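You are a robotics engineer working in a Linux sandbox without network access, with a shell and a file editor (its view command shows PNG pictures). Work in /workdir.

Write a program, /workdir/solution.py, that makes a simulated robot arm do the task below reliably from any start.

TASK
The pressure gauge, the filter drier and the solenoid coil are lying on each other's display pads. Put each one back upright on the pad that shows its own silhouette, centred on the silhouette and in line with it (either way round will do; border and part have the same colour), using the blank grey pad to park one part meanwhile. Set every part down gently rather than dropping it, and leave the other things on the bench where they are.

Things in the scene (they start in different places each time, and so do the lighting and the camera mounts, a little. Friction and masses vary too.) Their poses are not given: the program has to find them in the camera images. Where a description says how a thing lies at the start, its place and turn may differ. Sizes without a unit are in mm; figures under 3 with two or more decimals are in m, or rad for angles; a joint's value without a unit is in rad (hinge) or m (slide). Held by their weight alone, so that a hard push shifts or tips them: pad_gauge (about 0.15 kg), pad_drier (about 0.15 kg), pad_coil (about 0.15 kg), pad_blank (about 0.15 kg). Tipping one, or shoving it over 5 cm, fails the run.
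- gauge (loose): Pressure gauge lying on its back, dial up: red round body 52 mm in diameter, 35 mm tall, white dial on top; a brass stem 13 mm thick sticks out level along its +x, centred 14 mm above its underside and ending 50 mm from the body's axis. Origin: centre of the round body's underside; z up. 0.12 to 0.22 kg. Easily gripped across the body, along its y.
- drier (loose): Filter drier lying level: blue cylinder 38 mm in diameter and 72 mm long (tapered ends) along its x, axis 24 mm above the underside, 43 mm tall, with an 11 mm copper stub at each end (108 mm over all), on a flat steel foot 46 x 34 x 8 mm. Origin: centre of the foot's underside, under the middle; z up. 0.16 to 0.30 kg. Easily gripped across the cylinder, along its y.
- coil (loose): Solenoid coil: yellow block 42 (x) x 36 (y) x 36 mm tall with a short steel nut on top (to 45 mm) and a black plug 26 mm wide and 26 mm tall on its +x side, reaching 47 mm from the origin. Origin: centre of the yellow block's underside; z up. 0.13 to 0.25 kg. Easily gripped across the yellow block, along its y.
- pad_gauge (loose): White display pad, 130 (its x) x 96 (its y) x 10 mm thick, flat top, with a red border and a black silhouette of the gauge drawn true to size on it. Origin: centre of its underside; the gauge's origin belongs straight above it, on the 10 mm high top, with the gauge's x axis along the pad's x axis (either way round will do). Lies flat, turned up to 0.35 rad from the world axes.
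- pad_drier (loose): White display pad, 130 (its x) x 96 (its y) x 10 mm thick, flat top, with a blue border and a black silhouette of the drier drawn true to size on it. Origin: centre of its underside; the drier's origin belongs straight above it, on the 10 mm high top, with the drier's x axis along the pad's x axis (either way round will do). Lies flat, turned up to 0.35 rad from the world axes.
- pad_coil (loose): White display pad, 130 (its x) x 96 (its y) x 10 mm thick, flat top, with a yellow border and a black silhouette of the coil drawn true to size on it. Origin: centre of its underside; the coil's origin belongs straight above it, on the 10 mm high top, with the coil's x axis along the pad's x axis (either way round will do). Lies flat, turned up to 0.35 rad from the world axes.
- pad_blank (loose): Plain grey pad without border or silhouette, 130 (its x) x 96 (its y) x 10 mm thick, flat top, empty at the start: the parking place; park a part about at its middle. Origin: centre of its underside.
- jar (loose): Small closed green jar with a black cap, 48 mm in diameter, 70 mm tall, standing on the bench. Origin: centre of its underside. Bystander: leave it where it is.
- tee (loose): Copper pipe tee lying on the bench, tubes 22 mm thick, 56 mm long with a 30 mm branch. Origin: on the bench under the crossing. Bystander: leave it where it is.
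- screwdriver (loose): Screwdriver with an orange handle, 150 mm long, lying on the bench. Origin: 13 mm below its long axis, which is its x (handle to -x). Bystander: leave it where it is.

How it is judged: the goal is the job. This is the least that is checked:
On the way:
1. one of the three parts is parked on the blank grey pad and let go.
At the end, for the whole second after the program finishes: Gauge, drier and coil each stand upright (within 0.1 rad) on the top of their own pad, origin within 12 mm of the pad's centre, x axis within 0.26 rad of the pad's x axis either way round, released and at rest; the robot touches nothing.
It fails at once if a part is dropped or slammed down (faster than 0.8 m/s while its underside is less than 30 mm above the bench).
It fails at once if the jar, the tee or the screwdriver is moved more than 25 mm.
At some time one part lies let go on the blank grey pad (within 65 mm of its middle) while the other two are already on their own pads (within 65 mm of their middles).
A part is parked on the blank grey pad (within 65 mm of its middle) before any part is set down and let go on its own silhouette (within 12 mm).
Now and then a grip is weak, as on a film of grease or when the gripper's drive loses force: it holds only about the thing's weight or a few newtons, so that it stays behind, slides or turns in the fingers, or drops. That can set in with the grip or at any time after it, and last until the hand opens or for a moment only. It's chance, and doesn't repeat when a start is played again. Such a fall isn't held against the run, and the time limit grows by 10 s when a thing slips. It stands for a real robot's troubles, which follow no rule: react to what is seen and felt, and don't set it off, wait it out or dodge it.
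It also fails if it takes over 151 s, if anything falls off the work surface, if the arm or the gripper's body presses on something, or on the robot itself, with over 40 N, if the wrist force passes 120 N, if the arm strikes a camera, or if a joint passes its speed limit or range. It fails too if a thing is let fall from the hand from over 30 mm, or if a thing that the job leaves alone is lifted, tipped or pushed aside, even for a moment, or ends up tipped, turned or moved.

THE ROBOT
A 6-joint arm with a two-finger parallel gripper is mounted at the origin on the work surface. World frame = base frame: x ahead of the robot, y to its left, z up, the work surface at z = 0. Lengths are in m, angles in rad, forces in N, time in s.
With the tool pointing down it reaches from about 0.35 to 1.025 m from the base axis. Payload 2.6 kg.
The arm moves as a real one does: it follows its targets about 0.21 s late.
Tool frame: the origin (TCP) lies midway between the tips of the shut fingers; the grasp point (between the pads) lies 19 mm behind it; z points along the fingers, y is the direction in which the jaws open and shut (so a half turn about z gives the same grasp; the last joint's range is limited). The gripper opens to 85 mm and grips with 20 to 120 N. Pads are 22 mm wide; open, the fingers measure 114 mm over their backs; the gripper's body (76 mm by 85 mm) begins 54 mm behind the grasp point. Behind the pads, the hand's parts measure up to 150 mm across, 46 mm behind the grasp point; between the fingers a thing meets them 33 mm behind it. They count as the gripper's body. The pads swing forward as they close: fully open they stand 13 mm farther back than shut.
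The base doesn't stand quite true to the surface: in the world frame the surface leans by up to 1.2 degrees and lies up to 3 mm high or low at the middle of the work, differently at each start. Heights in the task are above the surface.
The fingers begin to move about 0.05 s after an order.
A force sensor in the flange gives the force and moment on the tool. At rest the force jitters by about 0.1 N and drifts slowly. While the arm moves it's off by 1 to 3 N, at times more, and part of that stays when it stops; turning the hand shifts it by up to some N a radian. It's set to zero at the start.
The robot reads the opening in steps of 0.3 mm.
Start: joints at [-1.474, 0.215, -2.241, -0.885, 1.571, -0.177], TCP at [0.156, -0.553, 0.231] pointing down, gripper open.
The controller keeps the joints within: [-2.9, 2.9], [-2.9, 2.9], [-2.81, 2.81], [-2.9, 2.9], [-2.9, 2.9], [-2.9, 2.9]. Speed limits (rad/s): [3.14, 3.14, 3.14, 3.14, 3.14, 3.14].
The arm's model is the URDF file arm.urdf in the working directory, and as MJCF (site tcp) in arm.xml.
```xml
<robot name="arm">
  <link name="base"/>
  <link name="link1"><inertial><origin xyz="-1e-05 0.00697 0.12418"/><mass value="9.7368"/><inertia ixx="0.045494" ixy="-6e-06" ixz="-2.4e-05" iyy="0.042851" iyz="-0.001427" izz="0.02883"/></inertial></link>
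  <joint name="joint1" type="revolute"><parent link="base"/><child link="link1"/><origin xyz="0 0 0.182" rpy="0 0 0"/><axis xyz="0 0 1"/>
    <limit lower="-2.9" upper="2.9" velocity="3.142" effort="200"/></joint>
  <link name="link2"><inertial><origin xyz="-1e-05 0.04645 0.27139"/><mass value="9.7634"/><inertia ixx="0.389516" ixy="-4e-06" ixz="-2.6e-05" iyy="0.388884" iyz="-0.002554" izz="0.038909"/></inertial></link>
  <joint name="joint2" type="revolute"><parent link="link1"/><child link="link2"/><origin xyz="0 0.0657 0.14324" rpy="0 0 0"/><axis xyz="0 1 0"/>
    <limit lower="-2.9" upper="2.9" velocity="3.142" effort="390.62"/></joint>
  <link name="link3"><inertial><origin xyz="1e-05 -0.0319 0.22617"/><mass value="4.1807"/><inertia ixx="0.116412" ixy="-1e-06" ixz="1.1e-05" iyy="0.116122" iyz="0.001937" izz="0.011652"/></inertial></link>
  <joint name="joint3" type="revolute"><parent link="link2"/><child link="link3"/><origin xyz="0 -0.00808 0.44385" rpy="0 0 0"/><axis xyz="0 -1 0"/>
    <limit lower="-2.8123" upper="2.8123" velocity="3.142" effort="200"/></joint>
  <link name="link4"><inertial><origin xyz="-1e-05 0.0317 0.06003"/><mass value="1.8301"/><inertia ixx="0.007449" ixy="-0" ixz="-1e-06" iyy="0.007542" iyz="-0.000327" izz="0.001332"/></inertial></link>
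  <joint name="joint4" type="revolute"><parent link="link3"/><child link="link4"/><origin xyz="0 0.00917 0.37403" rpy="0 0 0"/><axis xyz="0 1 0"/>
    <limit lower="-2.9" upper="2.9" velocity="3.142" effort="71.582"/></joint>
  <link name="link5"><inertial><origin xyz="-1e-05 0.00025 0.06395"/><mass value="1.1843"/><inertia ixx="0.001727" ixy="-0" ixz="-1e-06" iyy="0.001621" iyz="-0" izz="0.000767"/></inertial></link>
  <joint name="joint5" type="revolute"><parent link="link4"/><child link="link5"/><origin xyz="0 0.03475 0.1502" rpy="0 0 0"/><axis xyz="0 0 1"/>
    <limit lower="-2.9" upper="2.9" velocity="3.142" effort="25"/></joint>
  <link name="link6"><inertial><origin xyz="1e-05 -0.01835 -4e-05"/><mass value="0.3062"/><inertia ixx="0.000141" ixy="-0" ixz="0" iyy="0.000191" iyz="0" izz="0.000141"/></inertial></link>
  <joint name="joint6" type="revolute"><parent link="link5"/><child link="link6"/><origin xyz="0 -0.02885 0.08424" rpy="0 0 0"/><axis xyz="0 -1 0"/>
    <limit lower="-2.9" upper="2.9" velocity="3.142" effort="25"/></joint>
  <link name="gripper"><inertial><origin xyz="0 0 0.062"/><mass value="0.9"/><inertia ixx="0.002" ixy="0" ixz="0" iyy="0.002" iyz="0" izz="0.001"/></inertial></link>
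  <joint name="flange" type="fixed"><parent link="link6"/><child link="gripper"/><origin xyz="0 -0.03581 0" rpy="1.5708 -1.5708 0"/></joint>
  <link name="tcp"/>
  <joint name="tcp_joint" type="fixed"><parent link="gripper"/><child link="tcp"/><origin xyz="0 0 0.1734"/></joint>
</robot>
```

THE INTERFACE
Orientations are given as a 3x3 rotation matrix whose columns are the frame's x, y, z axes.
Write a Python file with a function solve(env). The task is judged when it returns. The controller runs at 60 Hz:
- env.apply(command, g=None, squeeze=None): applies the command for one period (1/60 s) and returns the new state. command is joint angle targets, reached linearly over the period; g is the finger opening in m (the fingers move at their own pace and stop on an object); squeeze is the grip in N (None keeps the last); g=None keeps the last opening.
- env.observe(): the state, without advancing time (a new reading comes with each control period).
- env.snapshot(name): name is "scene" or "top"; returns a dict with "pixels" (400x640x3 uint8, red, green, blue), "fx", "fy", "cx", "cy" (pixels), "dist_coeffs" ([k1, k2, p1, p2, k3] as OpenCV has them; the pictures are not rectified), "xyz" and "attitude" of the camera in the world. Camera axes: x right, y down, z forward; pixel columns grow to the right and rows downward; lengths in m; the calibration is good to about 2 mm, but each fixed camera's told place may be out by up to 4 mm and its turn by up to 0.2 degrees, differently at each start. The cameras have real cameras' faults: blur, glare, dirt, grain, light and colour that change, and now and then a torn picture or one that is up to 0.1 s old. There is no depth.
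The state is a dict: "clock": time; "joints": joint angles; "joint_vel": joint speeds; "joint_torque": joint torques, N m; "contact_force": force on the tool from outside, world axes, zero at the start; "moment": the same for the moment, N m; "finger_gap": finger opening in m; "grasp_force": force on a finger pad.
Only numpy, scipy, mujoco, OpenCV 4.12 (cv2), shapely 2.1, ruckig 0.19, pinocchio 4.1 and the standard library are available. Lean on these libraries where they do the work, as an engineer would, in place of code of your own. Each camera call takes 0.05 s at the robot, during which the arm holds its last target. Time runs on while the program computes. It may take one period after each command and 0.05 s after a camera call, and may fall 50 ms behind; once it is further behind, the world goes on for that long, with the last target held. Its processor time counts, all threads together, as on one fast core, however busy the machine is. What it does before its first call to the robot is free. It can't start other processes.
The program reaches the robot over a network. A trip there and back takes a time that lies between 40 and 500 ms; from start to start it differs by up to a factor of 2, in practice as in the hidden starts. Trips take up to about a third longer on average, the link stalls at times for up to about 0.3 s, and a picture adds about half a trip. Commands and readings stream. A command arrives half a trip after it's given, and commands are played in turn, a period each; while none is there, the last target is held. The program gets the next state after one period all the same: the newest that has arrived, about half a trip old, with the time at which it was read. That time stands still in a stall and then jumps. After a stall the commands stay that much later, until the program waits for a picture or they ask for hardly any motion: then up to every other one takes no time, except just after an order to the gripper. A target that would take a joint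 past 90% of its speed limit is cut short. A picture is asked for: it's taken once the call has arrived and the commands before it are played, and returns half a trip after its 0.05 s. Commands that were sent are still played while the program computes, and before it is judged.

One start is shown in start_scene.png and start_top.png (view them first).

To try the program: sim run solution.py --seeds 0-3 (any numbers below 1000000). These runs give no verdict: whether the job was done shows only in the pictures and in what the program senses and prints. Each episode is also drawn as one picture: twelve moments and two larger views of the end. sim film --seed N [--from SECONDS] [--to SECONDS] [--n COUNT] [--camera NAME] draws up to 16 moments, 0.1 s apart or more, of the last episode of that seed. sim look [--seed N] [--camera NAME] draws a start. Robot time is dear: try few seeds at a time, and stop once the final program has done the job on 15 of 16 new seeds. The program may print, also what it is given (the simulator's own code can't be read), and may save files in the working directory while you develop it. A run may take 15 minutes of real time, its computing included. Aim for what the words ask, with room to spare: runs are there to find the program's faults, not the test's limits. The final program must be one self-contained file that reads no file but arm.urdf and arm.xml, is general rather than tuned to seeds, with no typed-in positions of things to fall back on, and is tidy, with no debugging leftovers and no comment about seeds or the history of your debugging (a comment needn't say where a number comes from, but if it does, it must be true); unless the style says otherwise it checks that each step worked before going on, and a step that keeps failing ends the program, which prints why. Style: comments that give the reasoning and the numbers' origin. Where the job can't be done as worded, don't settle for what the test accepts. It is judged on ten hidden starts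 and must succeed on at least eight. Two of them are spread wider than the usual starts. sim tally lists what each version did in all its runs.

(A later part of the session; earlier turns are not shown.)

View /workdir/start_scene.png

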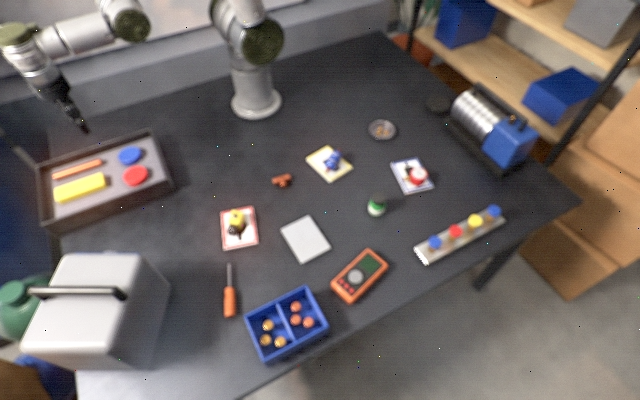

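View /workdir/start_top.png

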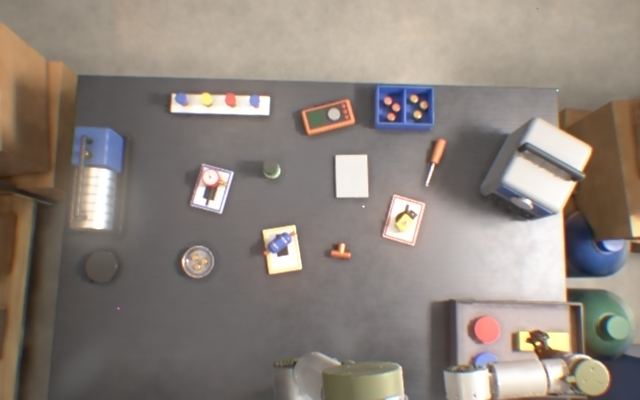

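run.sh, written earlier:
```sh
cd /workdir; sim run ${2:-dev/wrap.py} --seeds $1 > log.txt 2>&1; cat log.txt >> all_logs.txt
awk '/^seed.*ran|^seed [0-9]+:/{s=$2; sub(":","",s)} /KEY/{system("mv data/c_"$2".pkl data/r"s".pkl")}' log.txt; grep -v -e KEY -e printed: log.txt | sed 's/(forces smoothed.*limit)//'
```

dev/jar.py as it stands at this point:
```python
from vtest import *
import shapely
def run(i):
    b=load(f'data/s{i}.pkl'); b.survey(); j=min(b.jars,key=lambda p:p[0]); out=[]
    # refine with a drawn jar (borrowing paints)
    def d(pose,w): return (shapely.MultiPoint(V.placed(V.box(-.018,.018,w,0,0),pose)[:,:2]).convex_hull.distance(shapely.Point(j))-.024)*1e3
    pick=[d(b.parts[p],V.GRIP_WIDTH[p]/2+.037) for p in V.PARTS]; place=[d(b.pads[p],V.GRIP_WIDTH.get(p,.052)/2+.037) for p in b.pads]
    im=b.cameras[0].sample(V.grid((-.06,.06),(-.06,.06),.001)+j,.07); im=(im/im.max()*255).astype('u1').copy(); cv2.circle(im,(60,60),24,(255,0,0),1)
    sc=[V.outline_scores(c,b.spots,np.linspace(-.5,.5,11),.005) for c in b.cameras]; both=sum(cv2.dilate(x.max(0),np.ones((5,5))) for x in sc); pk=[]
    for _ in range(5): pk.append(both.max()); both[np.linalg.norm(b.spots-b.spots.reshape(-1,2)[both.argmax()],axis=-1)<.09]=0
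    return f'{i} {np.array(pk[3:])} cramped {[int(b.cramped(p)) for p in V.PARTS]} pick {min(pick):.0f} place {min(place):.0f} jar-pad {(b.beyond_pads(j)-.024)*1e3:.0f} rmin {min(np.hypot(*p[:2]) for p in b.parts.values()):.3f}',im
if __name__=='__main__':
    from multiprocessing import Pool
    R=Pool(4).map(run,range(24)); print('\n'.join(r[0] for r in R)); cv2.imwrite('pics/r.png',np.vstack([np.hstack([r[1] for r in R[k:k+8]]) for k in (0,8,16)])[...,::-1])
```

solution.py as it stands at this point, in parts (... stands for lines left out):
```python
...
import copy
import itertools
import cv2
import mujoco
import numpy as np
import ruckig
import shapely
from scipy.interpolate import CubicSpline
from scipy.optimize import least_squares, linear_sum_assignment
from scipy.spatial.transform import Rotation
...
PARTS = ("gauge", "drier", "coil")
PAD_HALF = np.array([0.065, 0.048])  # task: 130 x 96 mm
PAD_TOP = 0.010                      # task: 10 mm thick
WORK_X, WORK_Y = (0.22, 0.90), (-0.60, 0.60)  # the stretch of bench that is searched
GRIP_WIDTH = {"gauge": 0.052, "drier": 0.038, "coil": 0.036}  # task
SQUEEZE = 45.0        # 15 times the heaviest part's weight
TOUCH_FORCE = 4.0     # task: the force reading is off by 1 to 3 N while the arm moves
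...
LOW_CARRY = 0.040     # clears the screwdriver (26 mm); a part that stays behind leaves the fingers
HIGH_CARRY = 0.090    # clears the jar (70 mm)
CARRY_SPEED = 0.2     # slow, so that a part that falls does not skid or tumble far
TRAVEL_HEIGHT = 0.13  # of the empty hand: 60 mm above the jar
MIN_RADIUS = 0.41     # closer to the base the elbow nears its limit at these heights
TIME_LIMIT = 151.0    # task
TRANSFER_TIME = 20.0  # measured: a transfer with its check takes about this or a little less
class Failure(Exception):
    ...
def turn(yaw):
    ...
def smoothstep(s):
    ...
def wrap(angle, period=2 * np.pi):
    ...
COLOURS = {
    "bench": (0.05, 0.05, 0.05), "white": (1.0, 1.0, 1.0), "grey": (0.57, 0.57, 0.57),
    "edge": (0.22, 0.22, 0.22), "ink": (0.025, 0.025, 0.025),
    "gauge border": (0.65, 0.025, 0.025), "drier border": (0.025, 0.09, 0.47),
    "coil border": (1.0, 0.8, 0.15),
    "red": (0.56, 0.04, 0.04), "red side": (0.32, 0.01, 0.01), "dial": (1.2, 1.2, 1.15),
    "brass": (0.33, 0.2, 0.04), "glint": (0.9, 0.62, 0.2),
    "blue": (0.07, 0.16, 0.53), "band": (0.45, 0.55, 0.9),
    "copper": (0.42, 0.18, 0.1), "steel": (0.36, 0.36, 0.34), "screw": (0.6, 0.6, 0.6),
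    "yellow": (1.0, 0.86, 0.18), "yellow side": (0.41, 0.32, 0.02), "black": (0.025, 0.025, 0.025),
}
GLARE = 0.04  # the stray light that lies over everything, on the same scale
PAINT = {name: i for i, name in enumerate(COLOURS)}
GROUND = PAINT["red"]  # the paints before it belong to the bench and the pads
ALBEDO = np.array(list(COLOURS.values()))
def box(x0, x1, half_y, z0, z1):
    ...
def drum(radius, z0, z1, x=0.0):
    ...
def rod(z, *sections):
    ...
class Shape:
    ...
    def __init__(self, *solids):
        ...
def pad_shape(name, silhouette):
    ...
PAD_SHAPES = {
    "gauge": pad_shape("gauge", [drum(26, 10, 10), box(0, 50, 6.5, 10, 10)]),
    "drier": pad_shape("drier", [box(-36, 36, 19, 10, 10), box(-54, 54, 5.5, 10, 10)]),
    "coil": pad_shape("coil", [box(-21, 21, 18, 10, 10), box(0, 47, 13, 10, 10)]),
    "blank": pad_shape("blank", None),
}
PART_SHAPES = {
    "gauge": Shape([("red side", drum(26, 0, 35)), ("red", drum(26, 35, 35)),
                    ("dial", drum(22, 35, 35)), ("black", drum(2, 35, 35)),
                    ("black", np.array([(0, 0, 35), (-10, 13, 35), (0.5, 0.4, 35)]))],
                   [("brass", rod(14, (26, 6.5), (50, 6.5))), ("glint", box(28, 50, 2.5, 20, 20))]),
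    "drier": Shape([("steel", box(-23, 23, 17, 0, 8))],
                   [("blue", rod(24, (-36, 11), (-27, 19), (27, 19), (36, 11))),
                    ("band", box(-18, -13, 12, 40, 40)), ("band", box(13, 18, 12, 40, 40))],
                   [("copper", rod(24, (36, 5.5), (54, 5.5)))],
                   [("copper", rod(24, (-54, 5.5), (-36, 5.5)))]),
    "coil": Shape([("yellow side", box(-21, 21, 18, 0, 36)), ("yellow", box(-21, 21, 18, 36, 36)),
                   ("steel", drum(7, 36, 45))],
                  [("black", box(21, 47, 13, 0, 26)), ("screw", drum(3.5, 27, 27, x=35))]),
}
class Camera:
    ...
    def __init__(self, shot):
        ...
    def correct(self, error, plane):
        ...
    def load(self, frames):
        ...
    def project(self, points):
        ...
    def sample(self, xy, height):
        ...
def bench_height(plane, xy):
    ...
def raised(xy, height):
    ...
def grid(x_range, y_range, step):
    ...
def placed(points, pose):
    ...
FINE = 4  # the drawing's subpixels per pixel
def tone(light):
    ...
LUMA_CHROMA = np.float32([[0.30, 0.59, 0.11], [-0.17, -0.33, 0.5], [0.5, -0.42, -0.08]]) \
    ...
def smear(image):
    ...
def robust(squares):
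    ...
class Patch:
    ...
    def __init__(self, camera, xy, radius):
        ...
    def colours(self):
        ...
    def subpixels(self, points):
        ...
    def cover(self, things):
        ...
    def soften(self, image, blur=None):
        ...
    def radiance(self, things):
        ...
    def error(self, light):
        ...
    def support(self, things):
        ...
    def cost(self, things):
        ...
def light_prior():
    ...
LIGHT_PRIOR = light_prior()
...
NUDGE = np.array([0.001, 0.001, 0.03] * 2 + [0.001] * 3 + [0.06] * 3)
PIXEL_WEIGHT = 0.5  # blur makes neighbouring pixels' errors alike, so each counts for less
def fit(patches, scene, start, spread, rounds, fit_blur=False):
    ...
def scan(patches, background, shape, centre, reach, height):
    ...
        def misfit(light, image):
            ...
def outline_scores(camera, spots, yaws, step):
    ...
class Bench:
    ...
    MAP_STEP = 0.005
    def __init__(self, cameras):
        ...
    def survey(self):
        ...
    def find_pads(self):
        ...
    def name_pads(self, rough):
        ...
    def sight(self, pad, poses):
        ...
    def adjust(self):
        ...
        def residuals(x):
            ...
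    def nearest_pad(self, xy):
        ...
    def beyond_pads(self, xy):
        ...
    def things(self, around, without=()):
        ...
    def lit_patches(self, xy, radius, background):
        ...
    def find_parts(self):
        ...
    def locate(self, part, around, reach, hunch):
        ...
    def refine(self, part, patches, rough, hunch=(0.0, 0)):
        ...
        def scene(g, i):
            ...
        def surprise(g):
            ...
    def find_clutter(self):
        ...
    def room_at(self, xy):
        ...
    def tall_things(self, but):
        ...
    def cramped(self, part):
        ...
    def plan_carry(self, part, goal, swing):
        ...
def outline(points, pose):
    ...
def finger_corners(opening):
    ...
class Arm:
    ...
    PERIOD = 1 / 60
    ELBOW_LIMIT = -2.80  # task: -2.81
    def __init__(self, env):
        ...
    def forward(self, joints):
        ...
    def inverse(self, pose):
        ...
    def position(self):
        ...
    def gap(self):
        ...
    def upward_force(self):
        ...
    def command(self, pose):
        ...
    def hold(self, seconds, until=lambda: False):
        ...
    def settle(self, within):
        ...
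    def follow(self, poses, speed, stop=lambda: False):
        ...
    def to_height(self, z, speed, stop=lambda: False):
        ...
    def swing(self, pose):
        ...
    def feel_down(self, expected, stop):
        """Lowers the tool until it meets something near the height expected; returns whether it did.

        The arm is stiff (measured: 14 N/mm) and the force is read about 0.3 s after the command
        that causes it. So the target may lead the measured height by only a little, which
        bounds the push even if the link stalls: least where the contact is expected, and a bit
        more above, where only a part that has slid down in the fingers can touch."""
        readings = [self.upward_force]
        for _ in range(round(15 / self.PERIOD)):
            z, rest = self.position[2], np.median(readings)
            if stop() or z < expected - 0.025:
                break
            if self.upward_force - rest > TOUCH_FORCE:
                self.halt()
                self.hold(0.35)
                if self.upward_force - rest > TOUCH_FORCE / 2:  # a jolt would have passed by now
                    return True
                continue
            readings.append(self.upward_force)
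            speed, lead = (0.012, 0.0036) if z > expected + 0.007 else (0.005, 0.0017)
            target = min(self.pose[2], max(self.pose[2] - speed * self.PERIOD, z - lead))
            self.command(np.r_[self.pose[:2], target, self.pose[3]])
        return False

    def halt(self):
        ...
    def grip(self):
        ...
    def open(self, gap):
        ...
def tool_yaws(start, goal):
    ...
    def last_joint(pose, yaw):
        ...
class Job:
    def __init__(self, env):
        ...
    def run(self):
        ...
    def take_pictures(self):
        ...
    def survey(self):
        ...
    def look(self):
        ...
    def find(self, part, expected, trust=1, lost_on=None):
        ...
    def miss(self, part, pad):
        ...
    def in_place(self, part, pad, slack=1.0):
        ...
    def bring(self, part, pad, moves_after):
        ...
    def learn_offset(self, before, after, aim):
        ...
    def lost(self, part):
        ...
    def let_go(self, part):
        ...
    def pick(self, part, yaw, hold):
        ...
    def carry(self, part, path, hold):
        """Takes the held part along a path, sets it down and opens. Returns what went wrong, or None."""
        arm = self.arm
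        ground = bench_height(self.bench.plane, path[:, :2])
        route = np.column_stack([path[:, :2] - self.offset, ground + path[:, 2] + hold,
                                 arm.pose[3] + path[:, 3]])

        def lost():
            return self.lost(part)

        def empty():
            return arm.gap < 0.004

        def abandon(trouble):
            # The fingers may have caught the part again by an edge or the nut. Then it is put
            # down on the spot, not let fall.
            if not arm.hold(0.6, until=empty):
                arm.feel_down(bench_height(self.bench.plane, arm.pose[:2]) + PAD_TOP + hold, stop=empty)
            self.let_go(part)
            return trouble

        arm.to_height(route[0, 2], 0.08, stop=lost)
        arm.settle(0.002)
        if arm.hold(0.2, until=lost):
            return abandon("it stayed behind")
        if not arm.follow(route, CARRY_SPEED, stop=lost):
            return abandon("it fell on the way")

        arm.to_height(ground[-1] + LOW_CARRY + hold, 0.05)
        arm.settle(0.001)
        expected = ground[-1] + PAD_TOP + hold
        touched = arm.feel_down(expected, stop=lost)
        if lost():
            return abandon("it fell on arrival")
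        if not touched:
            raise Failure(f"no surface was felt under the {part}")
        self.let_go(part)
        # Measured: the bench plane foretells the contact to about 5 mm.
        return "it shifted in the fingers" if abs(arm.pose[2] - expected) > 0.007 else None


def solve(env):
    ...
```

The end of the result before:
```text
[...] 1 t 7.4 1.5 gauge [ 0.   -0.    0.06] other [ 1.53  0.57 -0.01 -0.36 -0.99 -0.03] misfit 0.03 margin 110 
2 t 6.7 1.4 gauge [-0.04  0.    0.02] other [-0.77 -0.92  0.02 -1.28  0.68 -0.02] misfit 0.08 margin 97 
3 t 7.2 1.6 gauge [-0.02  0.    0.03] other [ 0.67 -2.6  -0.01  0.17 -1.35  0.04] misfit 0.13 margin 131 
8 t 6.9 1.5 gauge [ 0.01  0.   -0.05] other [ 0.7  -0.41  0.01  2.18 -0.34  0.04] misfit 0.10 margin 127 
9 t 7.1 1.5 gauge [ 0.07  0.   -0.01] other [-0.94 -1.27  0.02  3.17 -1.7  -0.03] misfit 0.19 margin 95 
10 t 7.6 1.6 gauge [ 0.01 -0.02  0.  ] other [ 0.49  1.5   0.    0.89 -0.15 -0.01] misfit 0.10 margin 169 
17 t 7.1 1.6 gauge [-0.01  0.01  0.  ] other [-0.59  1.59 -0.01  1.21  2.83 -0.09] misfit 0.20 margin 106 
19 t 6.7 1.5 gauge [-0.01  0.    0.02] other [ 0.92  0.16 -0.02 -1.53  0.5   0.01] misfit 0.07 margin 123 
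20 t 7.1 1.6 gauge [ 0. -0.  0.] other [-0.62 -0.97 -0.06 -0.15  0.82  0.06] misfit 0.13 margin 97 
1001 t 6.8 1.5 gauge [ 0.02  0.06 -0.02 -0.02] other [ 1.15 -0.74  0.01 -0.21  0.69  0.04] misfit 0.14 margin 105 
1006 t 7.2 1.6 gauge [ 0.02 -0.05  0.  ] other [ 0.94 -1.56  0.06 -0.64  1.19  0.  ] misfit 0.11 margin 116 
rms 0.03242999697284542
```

```bash
cd /workdir; md5sum solution.py; sh dev/run.sh 2000-2007 solution.py
```

```text
f893558ad8d900be8cf45e0d39cbe700  solution.py
seed 2000: ran (111.44 s, 11.83 s of it while the program computed)
  peaks : {'wrist_N': 9.36, 'joint_speed': 0.34}
     22.9 s: gauge to the blank pad: set down; 4.3 mm and 0.02 rad off
     51.0 s: drier to the drier pad: it stayed behind; 358.5 mm and 0.13 rad off
     69.7 s: drier to the drier pad: set down; 2.0 mm and 0.03 rad off
     86.7 s: coil to the coil pad: set down; 1.1 mm and 0.01 rad off
    106.1 s: gauge to the gauge pad: set down; 0.7 mm and 0.01 rad off
    Done: each part is on its own pad.
seed 2001: ran (82.37 s, 9.78 s of it while the program computed)
  peaks : {'wrist_N': 9.68, 'joint_speed': 0.34}
     23.3 s: gauge to the blank pad: set down; 3.0 mm and 0.00 rad off
     41.6 s: drier to the drier pad: set down; 1.7 mm and 0.02 rad off
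     59.5 s: coil to the coil pad: set down; 2.2 mm and 0.00 rad off
     77.4 s: gauge to the gauge pad: set down; 0.0 mm and 0.01 rad off
    Done: each part is on its own pad.
seed 2002: ran (85.76 s, 10.49 s of it while the program computed)
  peaks : {'wrist_N': 7.44, 'joint_speed': 0.32}
     22.0 s: gauge to the blank pad: set down; 2.2 mm and 0.03 rad off
     40.0 s: drier to the drier pad: set down; 0.6 mm and 0.00 rad off
     58.6 s: coil to the coil pad: set down; 1.3 mm and 0.01 rad off
     80.3 s: gauge to the gauge pad: set down; 1.0 mm and 0.02 rad off
    Done: each part is on its own pad.
seed 2003: ran (80.07 s, 10.47 s of it while the program computed)
  peaks : {'wrist_N': 8.67, 'joint_speed': 0.36}
     22.5 s: gauge to the blank pad: set down; 2.0 mm and 0.09 rad off
     39.8 s: drier to the drier pad: set down; 0.6 mm and 0.01 rad off
     56.5 s: coil to the coil pad: set down; 1.1 mm and 0.02 rad off
     74.7 s: gauge to the gauge pad: set down; 0.8 mm and 0.04 rad off
    Done: each part is on its own pad.
seed 2004: ran (84.28 s, 9.74 s of it while the program computed)
  peaks : {'wrist_N': 8.6, 'joint_speed': 0.37}
     25.9 s: gauge to the blank pad: set down; 1.3 mm and 0.09 rad off
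     43.3 s: drier to the drier pad: set down; 2.1 mm and 0.00 rad off
     60.8 s: coil to the coil pad: set down; 1.3 mm and 0.03 rad off
     79.2 s: gauge to the gauge pad: set down; 1.8 mm and 0.12 rad off
    Done: each part is on its own pad.
seed 2005: ran (84.35 s, 9.47 s of it while the program computed)
  peaks : {'wrist_N': 10.89, 'joint_speed': 0.36}
     21.6 s: gauge to the blank pad: set down; 3.9 mm and 0.04 rad off
     40.1 s: drier to the drier pad: set down; 0.3 mm and 0.01 rad off
     60.7 s: coil to the coil pad: set down; 3.3 mm and 0.01 rad off
     79.3 s: gauge to the gauge pad: set down; 0.6 mm and 0.01 rad off
    Done: each part is on its own pad.
seed 2006: ran (81.49 s, 9.57 s of it while the program computed)
  peaks : {'wrist_N': 8.02, 'joint_speed': 0.35}
     22.2 s: gauge to the blank pad: set down; 3.0 mm and 0.05 rad off
     42.3 s: drier to the drier pad: set down; 0.1 mm and 0.00 rad off
     59.1 s: coil to the coil pad: set down; 3.1 mm and 0.01 rad off
     76.5 s: gauge to the gauge pad: set down; 0.8 mm and 0.02 rad off
    Done: each part is on its own pad.
seed 2007: ran (82.79 s, 9.5 s of it while the program computed)
  peaks : {'wrist_N': 10.64, 'joint_speed': 0.33}
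     21.7 s: gauge to the blank pad: set down; 0.7 mm and 0.02 rad off
     41.9 s: drier to the drier pad: set down; 2.8 mm and 0.01 rad off
     59.9 s: coil to the coil pad: set down; 1.0 mm and 0.02 rad off
     77.6 s: gauge to the gauge pad: set down; 0.2 mm and 0.00 rad off
    Done: each part is on its own pad.
seed 2000 drawn, picture: /workdir/pics/film_108_2000.png
seed 2001 drawn, picture: /workdir/pics/film_108_2001.png
seed 2002 drawn, picture: /workdir/pics/film_108_2002.png
seed 2003 drawn, picture: /workdir/pics/film_108_2003.png
seed 2004 drawn, picture: /workdir/pics/film_108_2004.png
seed 2005 drawn, picture: /workdir/pics/film_108_2005.png
seed 2006 drawn, picture: /workdir/pics/film_108_2006.png
seed 2007 drawn, picture: /workdir/pics/film_108_2007.png
8 run
```

```bash
cd /workdir; sim film --seed 2000 --from 29 --to 51 --n 12
```

```bash
cd /workdir; sleep 20; ls -t pics | head -1; cp pics/$(ls -t pics | grep part_ | head -1) pics/last.png
```

View /workdir/pics/last.png

```text
picture: /workdir/pics/part_3_2000.png
```

```text
part_3_2000.png
```

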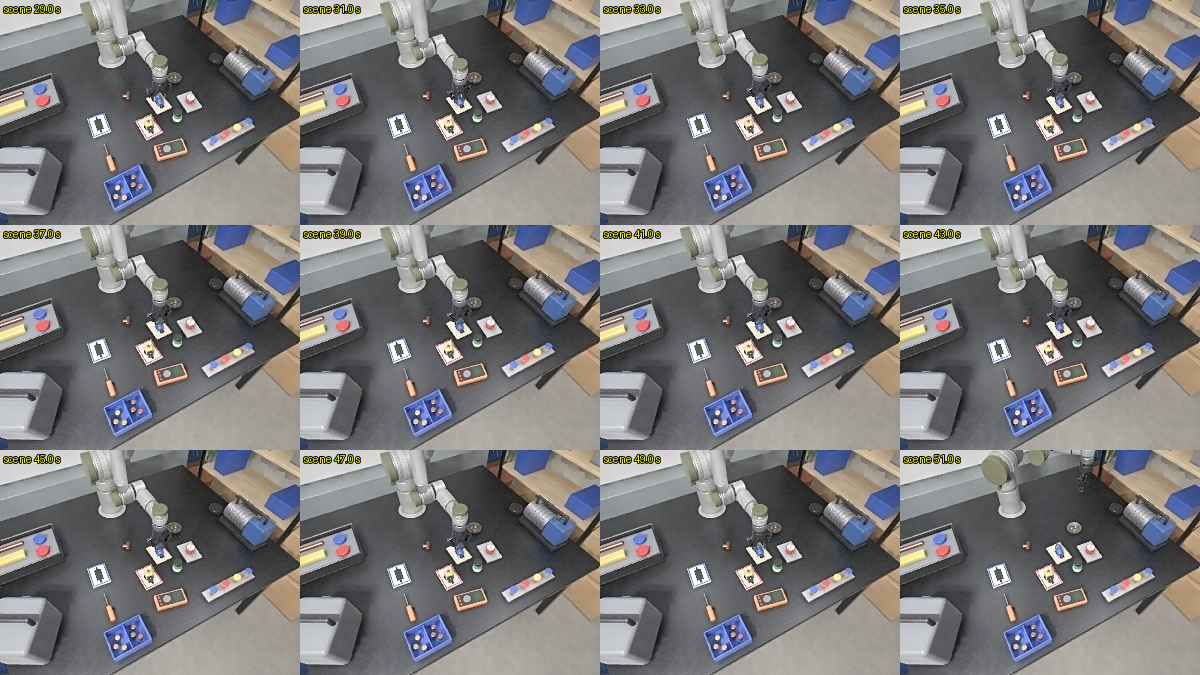

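```bash
cd /workdir; cat > dev/stay.py <<'E'
# development only: keeps the fingers just off the drier during part of the lift
import sys; sys.path[:0]=['/workdir/dev','/workdir']
import numpy as np, wrap, solution as S
def solve(env):
    st=dict(left=0,n=[26,30,22,34]); ca=S.Job.carry; ap=wrap.Env.apply; fd=S.Arm.feel_down
    def carry(self,part,path,hold):
        if part=='drier' and st['n']: st['left']=st['n'].pop(0); st['g']=self.arm.gap+.003; print('   INJECT',st['left'])
        return ca(self,part,path,hold)
    def apply(s,q,g=None,sq=None):
        if st['left']>0: st['left']-=1; g=st['g']
        return ap(s,q,g,sq)
    def feel(self,ex,stop):
        rec=[]
        def st2(): rec.append((round((self.position[2]-ex)*1e3,1),round((self.pose[2]-ex)*1e3,1),round(float(self.upward_force),1),round(self.gap*1e3))); return stop()
        r=fd(self,ex,st2)
        if self.gap<.03: print('   ',np.array(rec[::max(6,len(rec)//10)]).tolist())
        return r
    S.Job.carry=carry; wrap.Env.apply=apply; S.Arm.feel_down=feel
    br=S.Job.bring
    def bring(self,part,pad,moves_after):
        if part=='coil': raise S.Failure('test over')
        return br(self,part,pad,moves_after)
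    S.Job.bring=bring
    wrap.solve(env)
E
sh dev/run.sh 2000 dev/stay.py
```

```text
seed 2000: ran (59.28 s, 7.66 s of it while the program computed)
  peaks : {'wrist_N': 11.31, 'joint_speed': 0.32}
       touch +7.4 mm, 2.6 s
     22.0 s: gauge to the blank pad: it shifted in the fingers; 4.5 mm and 0.00 rad off
       touch +0.7 mm, 4.1 s
     38.4 s: gauge to the blank pad: set down; 4.2 mm and 0.00 rad off
       INJECT 26
       touch +6.3 mm, 3.3 s
     56.0 s: drier to the drier pad: set down; 2.8 mm and 0.03 rad off
    Stopped: test over.
seed 2000 drawn, picture: /workdir/pics/film_109_2000.png
1 run
```

```bash
cd /workdir; python - <<'E'
s=open('solution.py').read()
def rep(a,b):
    global s
    assert s.count(a)==1,(s.count(a),a); s=s.replace(a,b)
rep('''contact to about 5 mm.
        return "it shifted in the fingers" if abs(arm.pose[2] - expected) > 0.007 else None''','''contact to about 7 mm.
        return "it shifted in the fingers" if abs(arm.pose[2] - expected) > 0.010 else None''')
rep('''        readings = [self.upward_force]
''','''        readings = [self.upward_force]
        mark, marked_at = self.position[2], self.state["clock"]
''')
rep('''            target = min(self.pose[2], max(''','''            # So small a lead may be used up by the joints' friction before a touch can be felt.
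            # After a second without headway it therefore grows, slowly.
            if z < mark - 0.001:
                mark, marked_at = z, self.state["clock"]
            lead += 0.002 * np.clip(self.state["clock"] - marked_at - 1.0, 0, 1.5)
            target = min(self.pose[2], max(''')
open('solution.py','w').write(s)
E
sed -i 's/n=\[26,30,22,34\]/n=[44,39,35]/' dev/stay.py; sh dev/run.sh 2000 dev/stay.py
```

```text
seed 2000: ran (83.26 s, 9.68 s of it while the program computed)
  peaks : {'wrist_N': 13.92, 'joint_speed': 0.32}
       touch +3.8 mm, 3.2 s
     22.3 s: gauge to the blank pad: set down; 4.4 mm and 0.03 rad off
       INJECT 44
       touch +26.1 mm, 1.2 s
     37.3 s: drier to the drier pad: it shifted in the fingers; 2.8 mm and 0.04 rad off
       INJECT 39
       touch +24.8 mm, 1.3 s
     50.7 s: drier to the drier pad: it shifted in the fingers; 2.3 mm and 0.03 rad off
       INJECT 35
       touch +19.8 mm, 1.8 s
     64.2 s: drier to the drier pad: it shifted in the fingers; 2.8 mm and 0.04 rad off
       touch +0.5 mm, 4.1 s
     80.0 s: drier to the drier pad: set down; 3.0 mm and 0.02 rad off
    Stopped: test over.
seed 2000 drawn, picture: /workdir/pics/film_110_2000.png
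1 run
```

```bash
cd /workdir; sed -i 's|        for _ in range(round(15 / self.PERIOD)):|        for _ in range(round(11 / self.PERIOD)):  # enough to come down from the high carry|' solution.py; md5sum solution.py; sh dev/run.sh 3000-3007 solution.py;
```

```text
ab6f0531e2cd638e2a445147e3f60ac6  solution.py
seed 3000: ran (104.72 s, 12.76 s of it while the program computed)
  peaks : {'wrist_N': 32.88, 'joint_speed': 0.78}
     14.7 s: gauge to the blank pad: it stayed behind; 208.7 mm and 0.12 rad off
     31.8 s: gauge to the blank pad: set down; 4.1 mm and 0.04 rad off
     45.0 s: drier to the drier pad: it stayed behind; 351.6 mm and 1.52 rad off
     64.5 s: drier to the drier pad: set down; 1.1 mm and 0.01 rad off
     81.4 s: coil to the coil pad: set down; 2.5 mm and 0.06 rad off
     99.9 s: gauge to the gauge pad: set down; 0.8 mm and 0.05 rad off
    Done: each part is on its own pad.
seed 3001: ran (98.81 s, 10.14 s of it while the program computed)
  peaks : {'wrist_N': 8.62, 'joint_speed': 0.72}
     21.6 s: gauge to the blank pad: set down; 2.2 mm and 0.03 rad off
     41.1 s: drier to the drier pad: set down; 1.8 mm and 0.01 rad off
     61.1 s: coil to the coil pad: set down; 7.0 mm and 0.04 rad off
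     76.7 s: coil to the coil pad: set down; 2.3 mm and 0.01 rad off
     94.0 s: gauge to the gauge pad: set down; 2.9 mm and 0.01 rad off
    Done: each part is on its own pad.
seed 3002: ran (83.23 s, 10.53 s of it while the program computed)
  peaks : {'wrist_N': 11.11, 'joint_speed': 0.38}
     24.1 s: gauge to the blank pad: set down; 1.9 mm and 0.04 rad off
     41.4 s: drier to the drier pad: set down; 1.0 mm and 0.00 rad off
     58.6 s: coil to the coil pad: set down; 1.8 mm and 0.03 rad off
     78.2 s: gauge to the gauge pad: set down; 1.5 mm and 0.05 rad off
    Done: each part is on its own pad.
seed 3003: ran (101.36 s, 11.09 s of it while the program computed)
  peaks : {'wrist_N': 10.09, 'joint_speed': 0.35}
     23.1 s: gauge to the blank pad: set down; 1.7 mm and 0.05 rad off
     42.1 s: drier to the drier pad: set down; 0.8 mm and 0.00 rad off
     60.0 s: coil to the coil pad: set down; 1.5 mm and 0.02 rad off
     79.0 s: gauge to the gauge pad: set down; 1.4 mm and 0.17 rad off
     96.1 s: gauge to the gauge pad: set down; 0.4 mm and 0.03 rad off
    Done: each part is on its own pad.
seed 3004: ran (82.93 s, 11.14 s of it while the program computed)
  peaks : {'wrist_N': 7.22, 'joint_speed': 0.43}
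     20.8 s: gauge to the blank pad: set down; 5.6 mm and 0.03 rad off
     40.2 s: drier to the drier pad: set down; 2.5 mm and 0.00 rad off
     61.0 s: coil to the coil pad: set down; 2.2 mm and 0.03 rad off
     78.0 s: gauge to the gauge pad: set down; 0.9 mm and 0.06 rad off
    Done: each part is on its own pad.
seed 3005: ran (81.82 s, 11.27 s of it while the program computed)
  peaks : {'wrist_N': 8.22, 'joint_speed': 0.35}
     22.8 s: gauge to the blank pad: set down; 2.3 mm and 0.03 rad off
     42.9 s: drier to the drier pad: set down; 0.9 mm and 0.02 rad off
     59.8 s: coil to the coil pad: set down; 2.5 mm and 0.01 rad off
     76.9 s: gauge to the gauge pad: set down; 0.1 mm and 0.02 rad off
    Done: each part is on its own pad.
seed 3006: ran (82.54 s, 10.79 s of it while the program computed)
  peaks : {'wrist_N': 9.51, 'joint_speed': 0.37}
     21.7 s: gauge to the blank pad: set down; 3.2 mm and 0.02 rad off
     40.2 s: drier to the drier pad: set down; 0.3 mm and 0.00 rad off
     60.4 s: coil to the coil pad: set down; 1.1 mm and 0.00 rad off
     77.7 s: gauge to the gauge pad: set down; 0.7 mm and 0.01 rad off
    Done: each part is on its own pad.
seed 3007: ran (83.56 s, 11.1 s of it while the program computed)
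  peaks : {'wrist_N': 13.46, 'joint_speed': 0.58}
     22.7 s: gauge to the blank pad: set down; 3.4 mm and 0.08 rad off
     41.5 s: drier to the drier pad: set down; 0.5 mm and 0.02 rad off
     59.2 s: coil to the coil pad: set down; 3.5 mm and 0.03 rad off
     77.8 s: gauge to the gauge pad: set down; 2.0 mm and 0.07 rad off
    Done: each part is on its own pad.
seed 3000 drawn, picture: /workdir/pics/film_118_3000.png
seed 3001 drawn, picture: /workdir/pics/film_118_3001.png
seed 3002 drawn, picture: /workdir/pics/film_118_3002.png
seed 3003 drawn, picture: /workdir/pics/film_118_3003.png
seed 3004 drawn, picture: /workdir/pics/film_118_3004.png
seed 3005 drawn, picture: /workdir/pics/film_118_3005.png
seed 3006 drawn, picture: /workdir/pics/film_118_3006.png
seed 3007 drawn, picture: /workdir/pics/film_118_3007.png
8 run
```

```bash
cd /workdir; sh dev/run.sh 3008-3015 solution.py; python - <<'E'
import cv2,glob,numpy as np
ims=[]
for s in range(3000,3016):
    i=cv2.imread(sorted(glob.glob(f'pics/film_*_{s}.png'))[-1])[675:]; t=cv2.resize(i[130:350,110:500],None,fx=1.28,fy=1.28,interpolation=cv2.INTER_CUBIC); cv2.putText(t,str(s),(3,15),0,.5,(0,255,0)); ims.append(t)
    ims.append(cv2.resize(i[150:370,690:1080],None,fx=1.28,fy=1.28,interpolation=cv2.INTER_CUBIC))
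cv2.imwrite('pics/r.png',np.vstack([np.hstack(ims[k:k+4]) for k in range(0,16,4)])); cv2.imwrite('pics/r0.png',np.vstack([np.hstack(ims[k:k+4]) for k in range(16,32,4)]))
E
md5sum solution.py; sim tally | tail -20
```

View /workdir/pics/r.png

View /workdir/pics/r0.png

```text
seed 3008: ran (84.83 s, 10.57 s of it while the program computed)
  peaks : {'wrist_N': 7.6, 'joint_speed': 0.33}
     24.9 s: gauge to the blank pad: set down; 3.8 mm and 0.22 rad off
     41.8 s: drier to the drier pad: set down; 1.1 mm and 0.00 rad off
     60.7 s: coil to the coil pad: set down; 2.3 mm and 0.07 rad off
     79.6 s: gauge to the gauge pad: set down; 1.3 mm and 0.03 rad off
    Done: each part is on its own pad.
seed 3009: ran (99.22 s, 12.99 s of it while the program computed)
  peaks : {'wrist_N': 10.91, 'joint_speed': 0.35}
     16.9 s: gauge to the blank pad: it stayed behind; 171.5 mm and 1.38 rad off
     36.8 s: gauge to the blank pad: set down; 3.6 mm and 0.00 rad off
     56.0 s: drier to the drier pad: set down; 1.3 mm and 0.01 rad off
     75.4 s: coil to the coil pad: set down; 0.6 mm and 0.00 rad off
     93.1 s: gauge to the gauge pad: set down; 0.6 mm and 0.01 rad off
    Done: each part is on its own pad.
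seed 3010: ran (99.57 s, 11.48 s of it while the program computed)
  peaks : {'wrist_N': 21.35, 'joint_speed': 0.41}
     22.4 s: gauge to the blank pad: set down; 2.8 mm and 0.02 rad off
     42.1 s: drier to the drier pad: set down; 1.3 mm and 0.01 rad off
     56.9 s: coil to the coil pad: it stayed behind; 330.3 mm and 0.82 rad off
     75.1 s: coil to the coil pad: set down; 1.5 mm and 0.03 rad off
     94.2 s: gauge to the gauge pad: set down; 0.7 mm and 0.00 rad off
    Done: each part is on its own pad.
seed 3011: ran (82.62 s, 10.26 s of it while the program computed)
  peaks : {'wrist_N': 9.5, 'joint_speed': 0.35}
     21.9 s: gauge to the blank pad: set down; 1.2 mm and 0.03 rad off
     38.8 s: drier to the drier pad: set down; 0.4 mm and 0.00 rad off
     57.5 s: coil to the coil pad: set down; 1.5 mm and 0.03 rad off
     77.7 s: gauge to the gauge pad: set down; 1.4 mm and 0.07 rad off
    Done: each part is on its own pad.
seed 3012: ran (82.8 s, 10.0 s of it while the program computed)
  peaks : {'wrist_N': 9.43, 'joint_speed': 0.35}
     22.5 s: gauge to the blank pad: set down; 1.5 mm and 0.01 rad off
     40.1 s: drier to the drier pad: set down; 1.0 mm and 0.02 rad off
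     59.1 s: coil to the coil pad: set down; 0.7 mm and 0.07 rad off
     77.8 s: gauge to the gauge pad: set down; 0.6 mm and 0.01 rad off
    Done: each part is on its own pad.
seed 3013: ran (86.77 s, 11.26 s of it while the program computed)
  peaks : {'wrist_N': 10.11, 'joint_speed': 0.33}
     24.0 s: gauge to the blank pad: set down; 0.7 mm and 0.04 rad off
     43.4 s: drier to the drier pad: set down; 1.9 mm and 0.01 rad off
    The grip on the coil is weak; gripping again.
     63.5 s: coil to the coil pad: set down; 1.8 mm and 0.01 rad off
     81.4 s: gauge to the gauge pad: set down; 0.5 mm and 0.06 rad off
    Done: each part is on its own pad.
seed 3014: ran (81.28 s, 9.12 s of it while the program computed)
  peaks : {'wrist_N': 9.16, 'joint_speed': 0.55}
     20.5 s: gauge to the blank pad: set down; 2.8 mm and 0.04 rad off
     39.7 s: drier to the drier pad: set down; 2.6 mm and 0.03 rad off
     57.4 s: coil to the coil pad: set down; 2.3 mm and 0.00 rad off
     76.6 s: gauge to the gauge pad: set down; 0.7 mm and 0.06 rad off
    Done: each part is on its own pad.
seed 3015: ran (83.86 s, 10.82 s of it while the program computed)
  peaks : {'wrist_N': 9.84, 'joint_speed': 0.34}
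     21.4 s: gauge to the blank pad: set down; 3.5 mm and 0.03 rad off
     41.7 s: drier to the drier pad: set down; 1.3 mm and 0.05 rad off
     60.6 s: coil to the coil pad: set down; 0.4 mm and 0.07 rad off
     78.3 s: gauge to the gauge pad: set down; 0.9 mm and 0.00 rad off
    Done: each part is on its own pad.
seed 3008 drawn, picture: /workdir/pics/film_126_3008.png
seed 3009 drawn, picture: /workdir/pics/film_126_3009.png
seed 3010 drawn, picture: /workdir/pics/film_126_3010.png
seed 3011 drawn, picture: /workdir/pics/film_126_3011.png
seed 3012 drawn, picture: /workdir/pics/film_126_3012.png
seed 3013 drawn, picture: /workdir/pics/film_126_3013.png
seed 3014 drawn, picture: /workdir/pics/film_126_3014.png
seed 3015 drawn, picture: /workdir/pics/film_126_3015.png
8 run
ab6f0531e2cd638e2a445147e3f60ac6  solution.py
versions 1-2: 64 runs
version 3, dev/probe.py: 1 runs, on seeds 3; peak wrist force 45 N, highest fall 0 mm, largest shift of a thing to be left alone 0 mm
version 4, dev/wrap.py: 4 runs, on seeds 0-3; peak wrist force 10 N, highest fall 0 mm, largest shift of a thing to be left alone 0 mm
version 5, dev/wrap.py: 8 runs, on seeds 8-11,17-20; peak wrist force 10 N, highest fall 0 mm, largest shift of a thing to be left alone 0 mm
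version 6, dev/drop.py: 4 runs, on seeds 4-7; peak wrist force 20 N, highest fall 25 mm, largest shift of a thing to be left alone 0 mm
version 7, dev/drop.py: 4 runs, on seeds 11,16,18,21; peak wrist force 12 N, highest fall 33 mm, largest shift of a thing to be left alone 0 mm
version 8, dev/drop.py: 4 runs, on seeds 12-15; peak wrist force 18 N, highest fall 31 mm, largest shift of a thing to be left alone 0 mm
version 9, solution.py: 8 runs, on seeds 1000-1007; peak wrist force 31 N, highest fall 0 mm, largest shift of a thing to be left alone 0 mm
version 10, dev/wrap.py: 3 runs, on seeds 1001,1005-1006; peak wrist force 32 N, highest fall 0 mm, largest shift of a thing to be left alone 0 mm
version 11, solution.py: 8 runs, on seeds 2000-2007; peak wrist force 11 N, highest fall 0 mm, largest shift of a thing to be left alone 0 mm
version 12, dev/stay.py: 1 runs, on seeds 2000; peak wrist force 11 N, highest fall 0 mm, largest shift of a thing to be left alone 0 mm
version 13, dev/stay.py: 1 runs, on seeds 2000; peak wrist force 14 N, highest fall 0 mm, largest shift of a thing to be left alone 0 mm
version 14, solution.py as it stands: 16 runs, on seeds 3000-3015; peak wrist force 33 N, highest fall 1 mm, largest shift of a thing to be left alone 0 mm
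```

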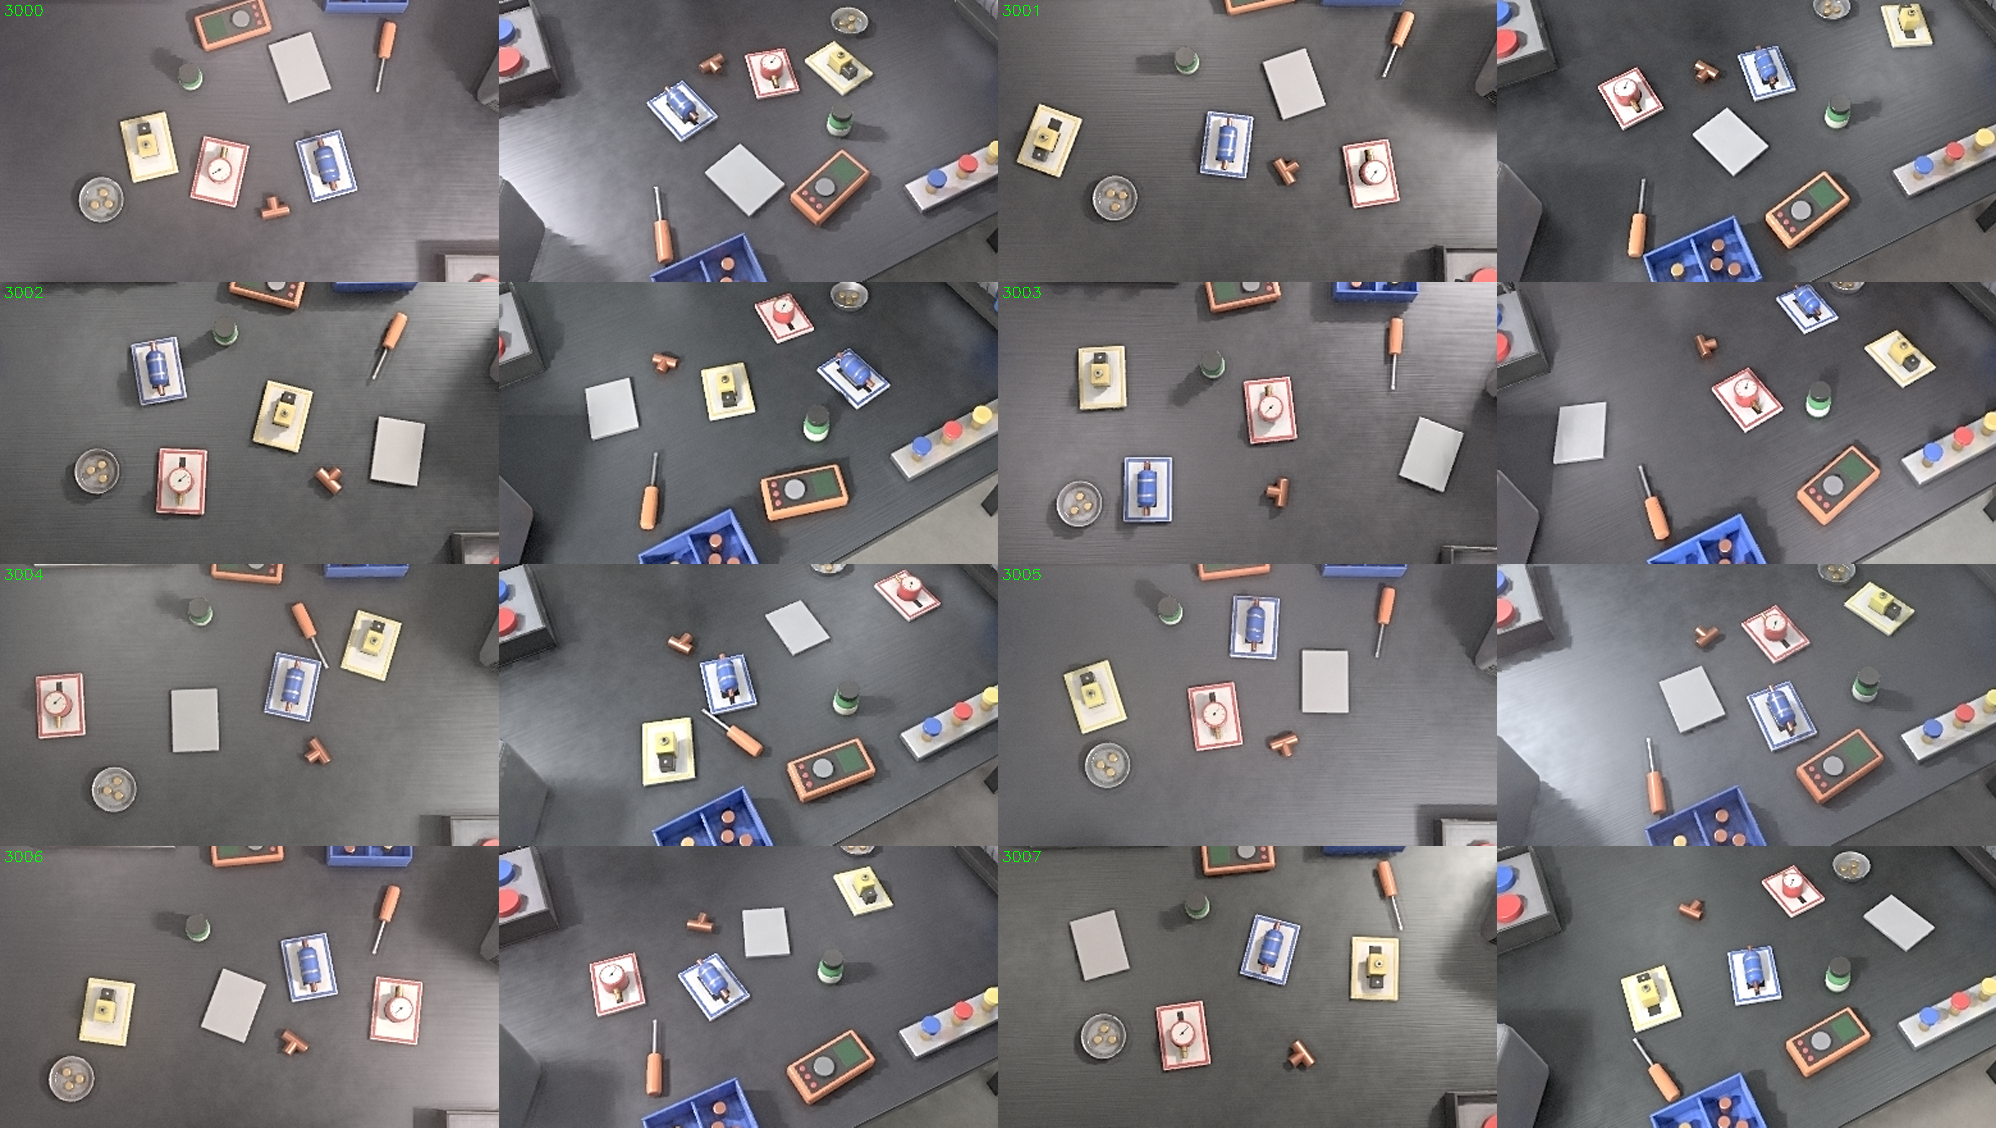

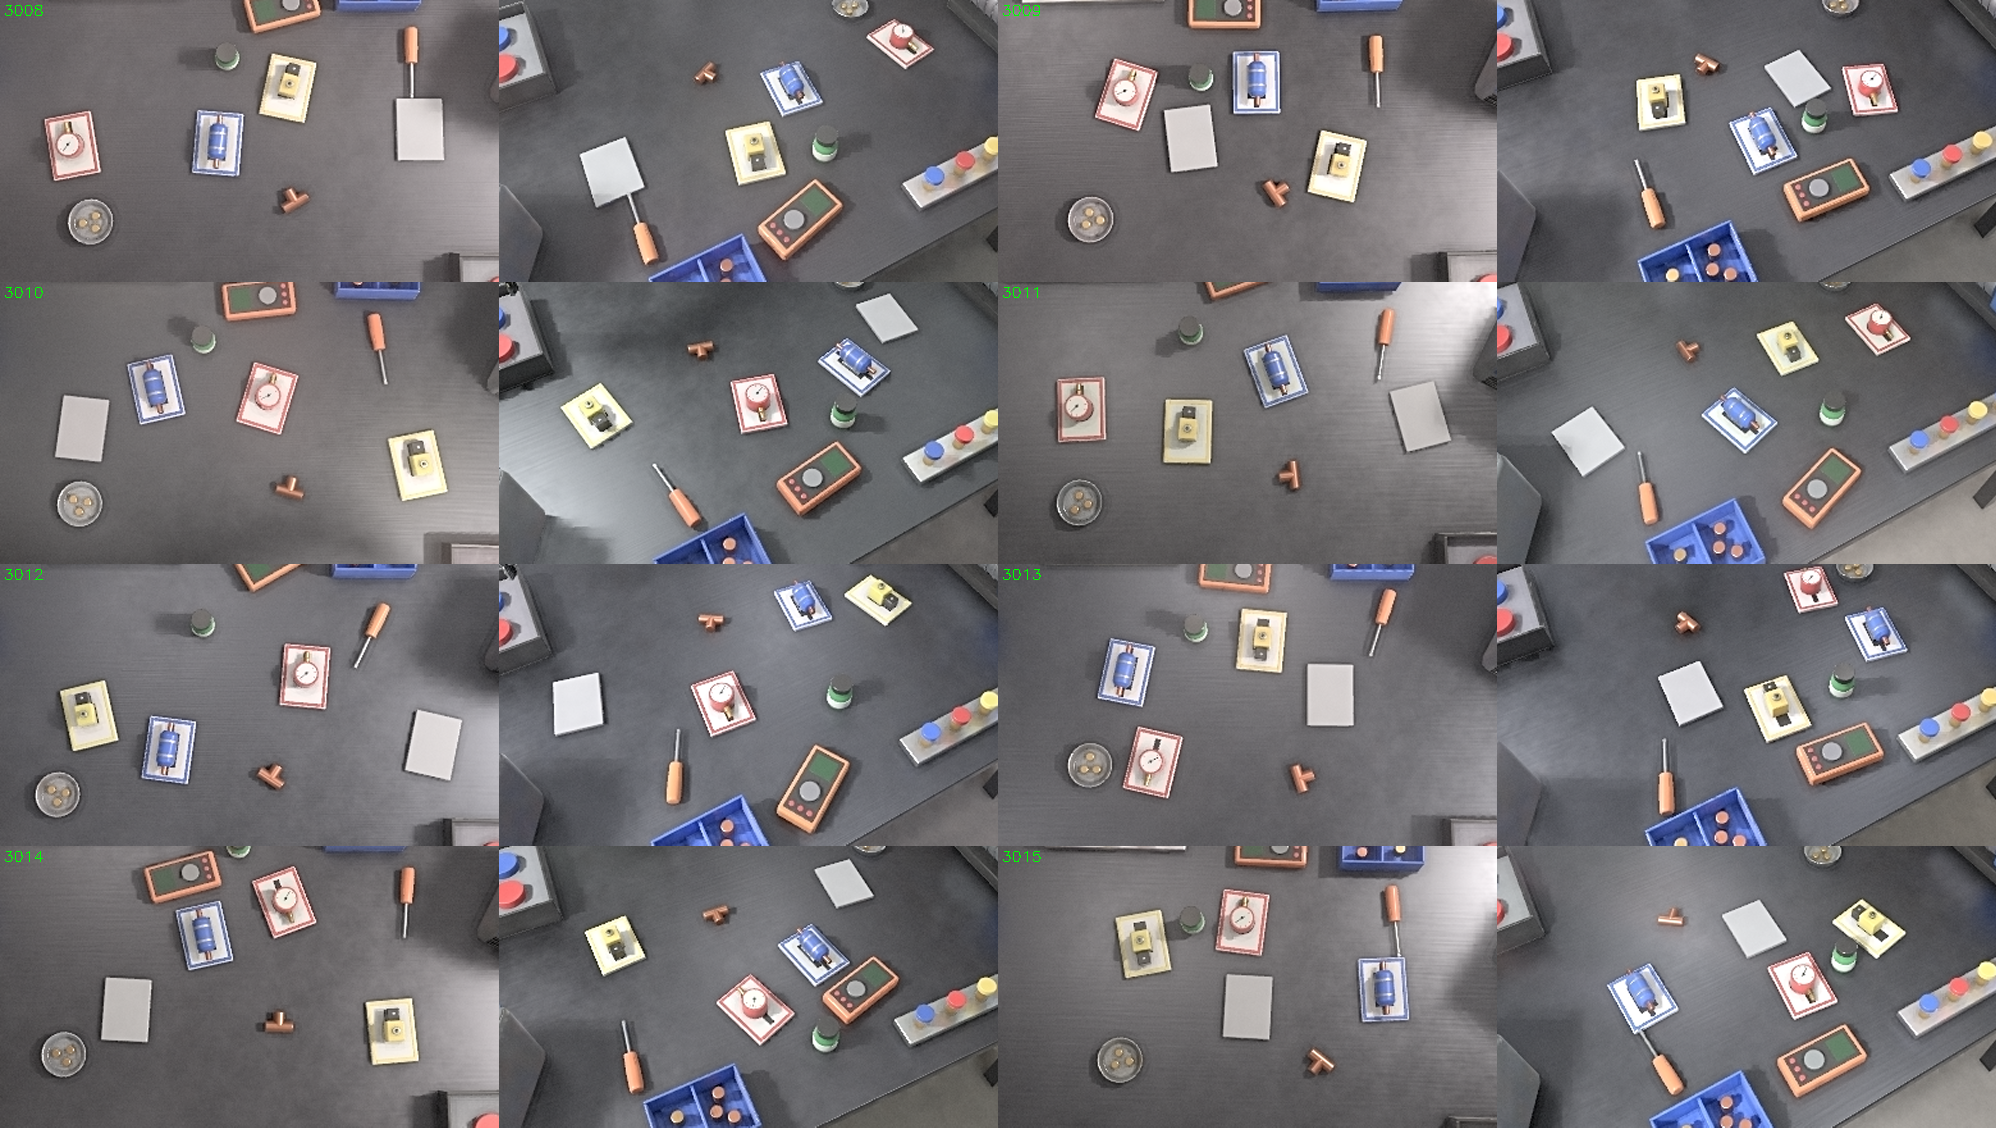

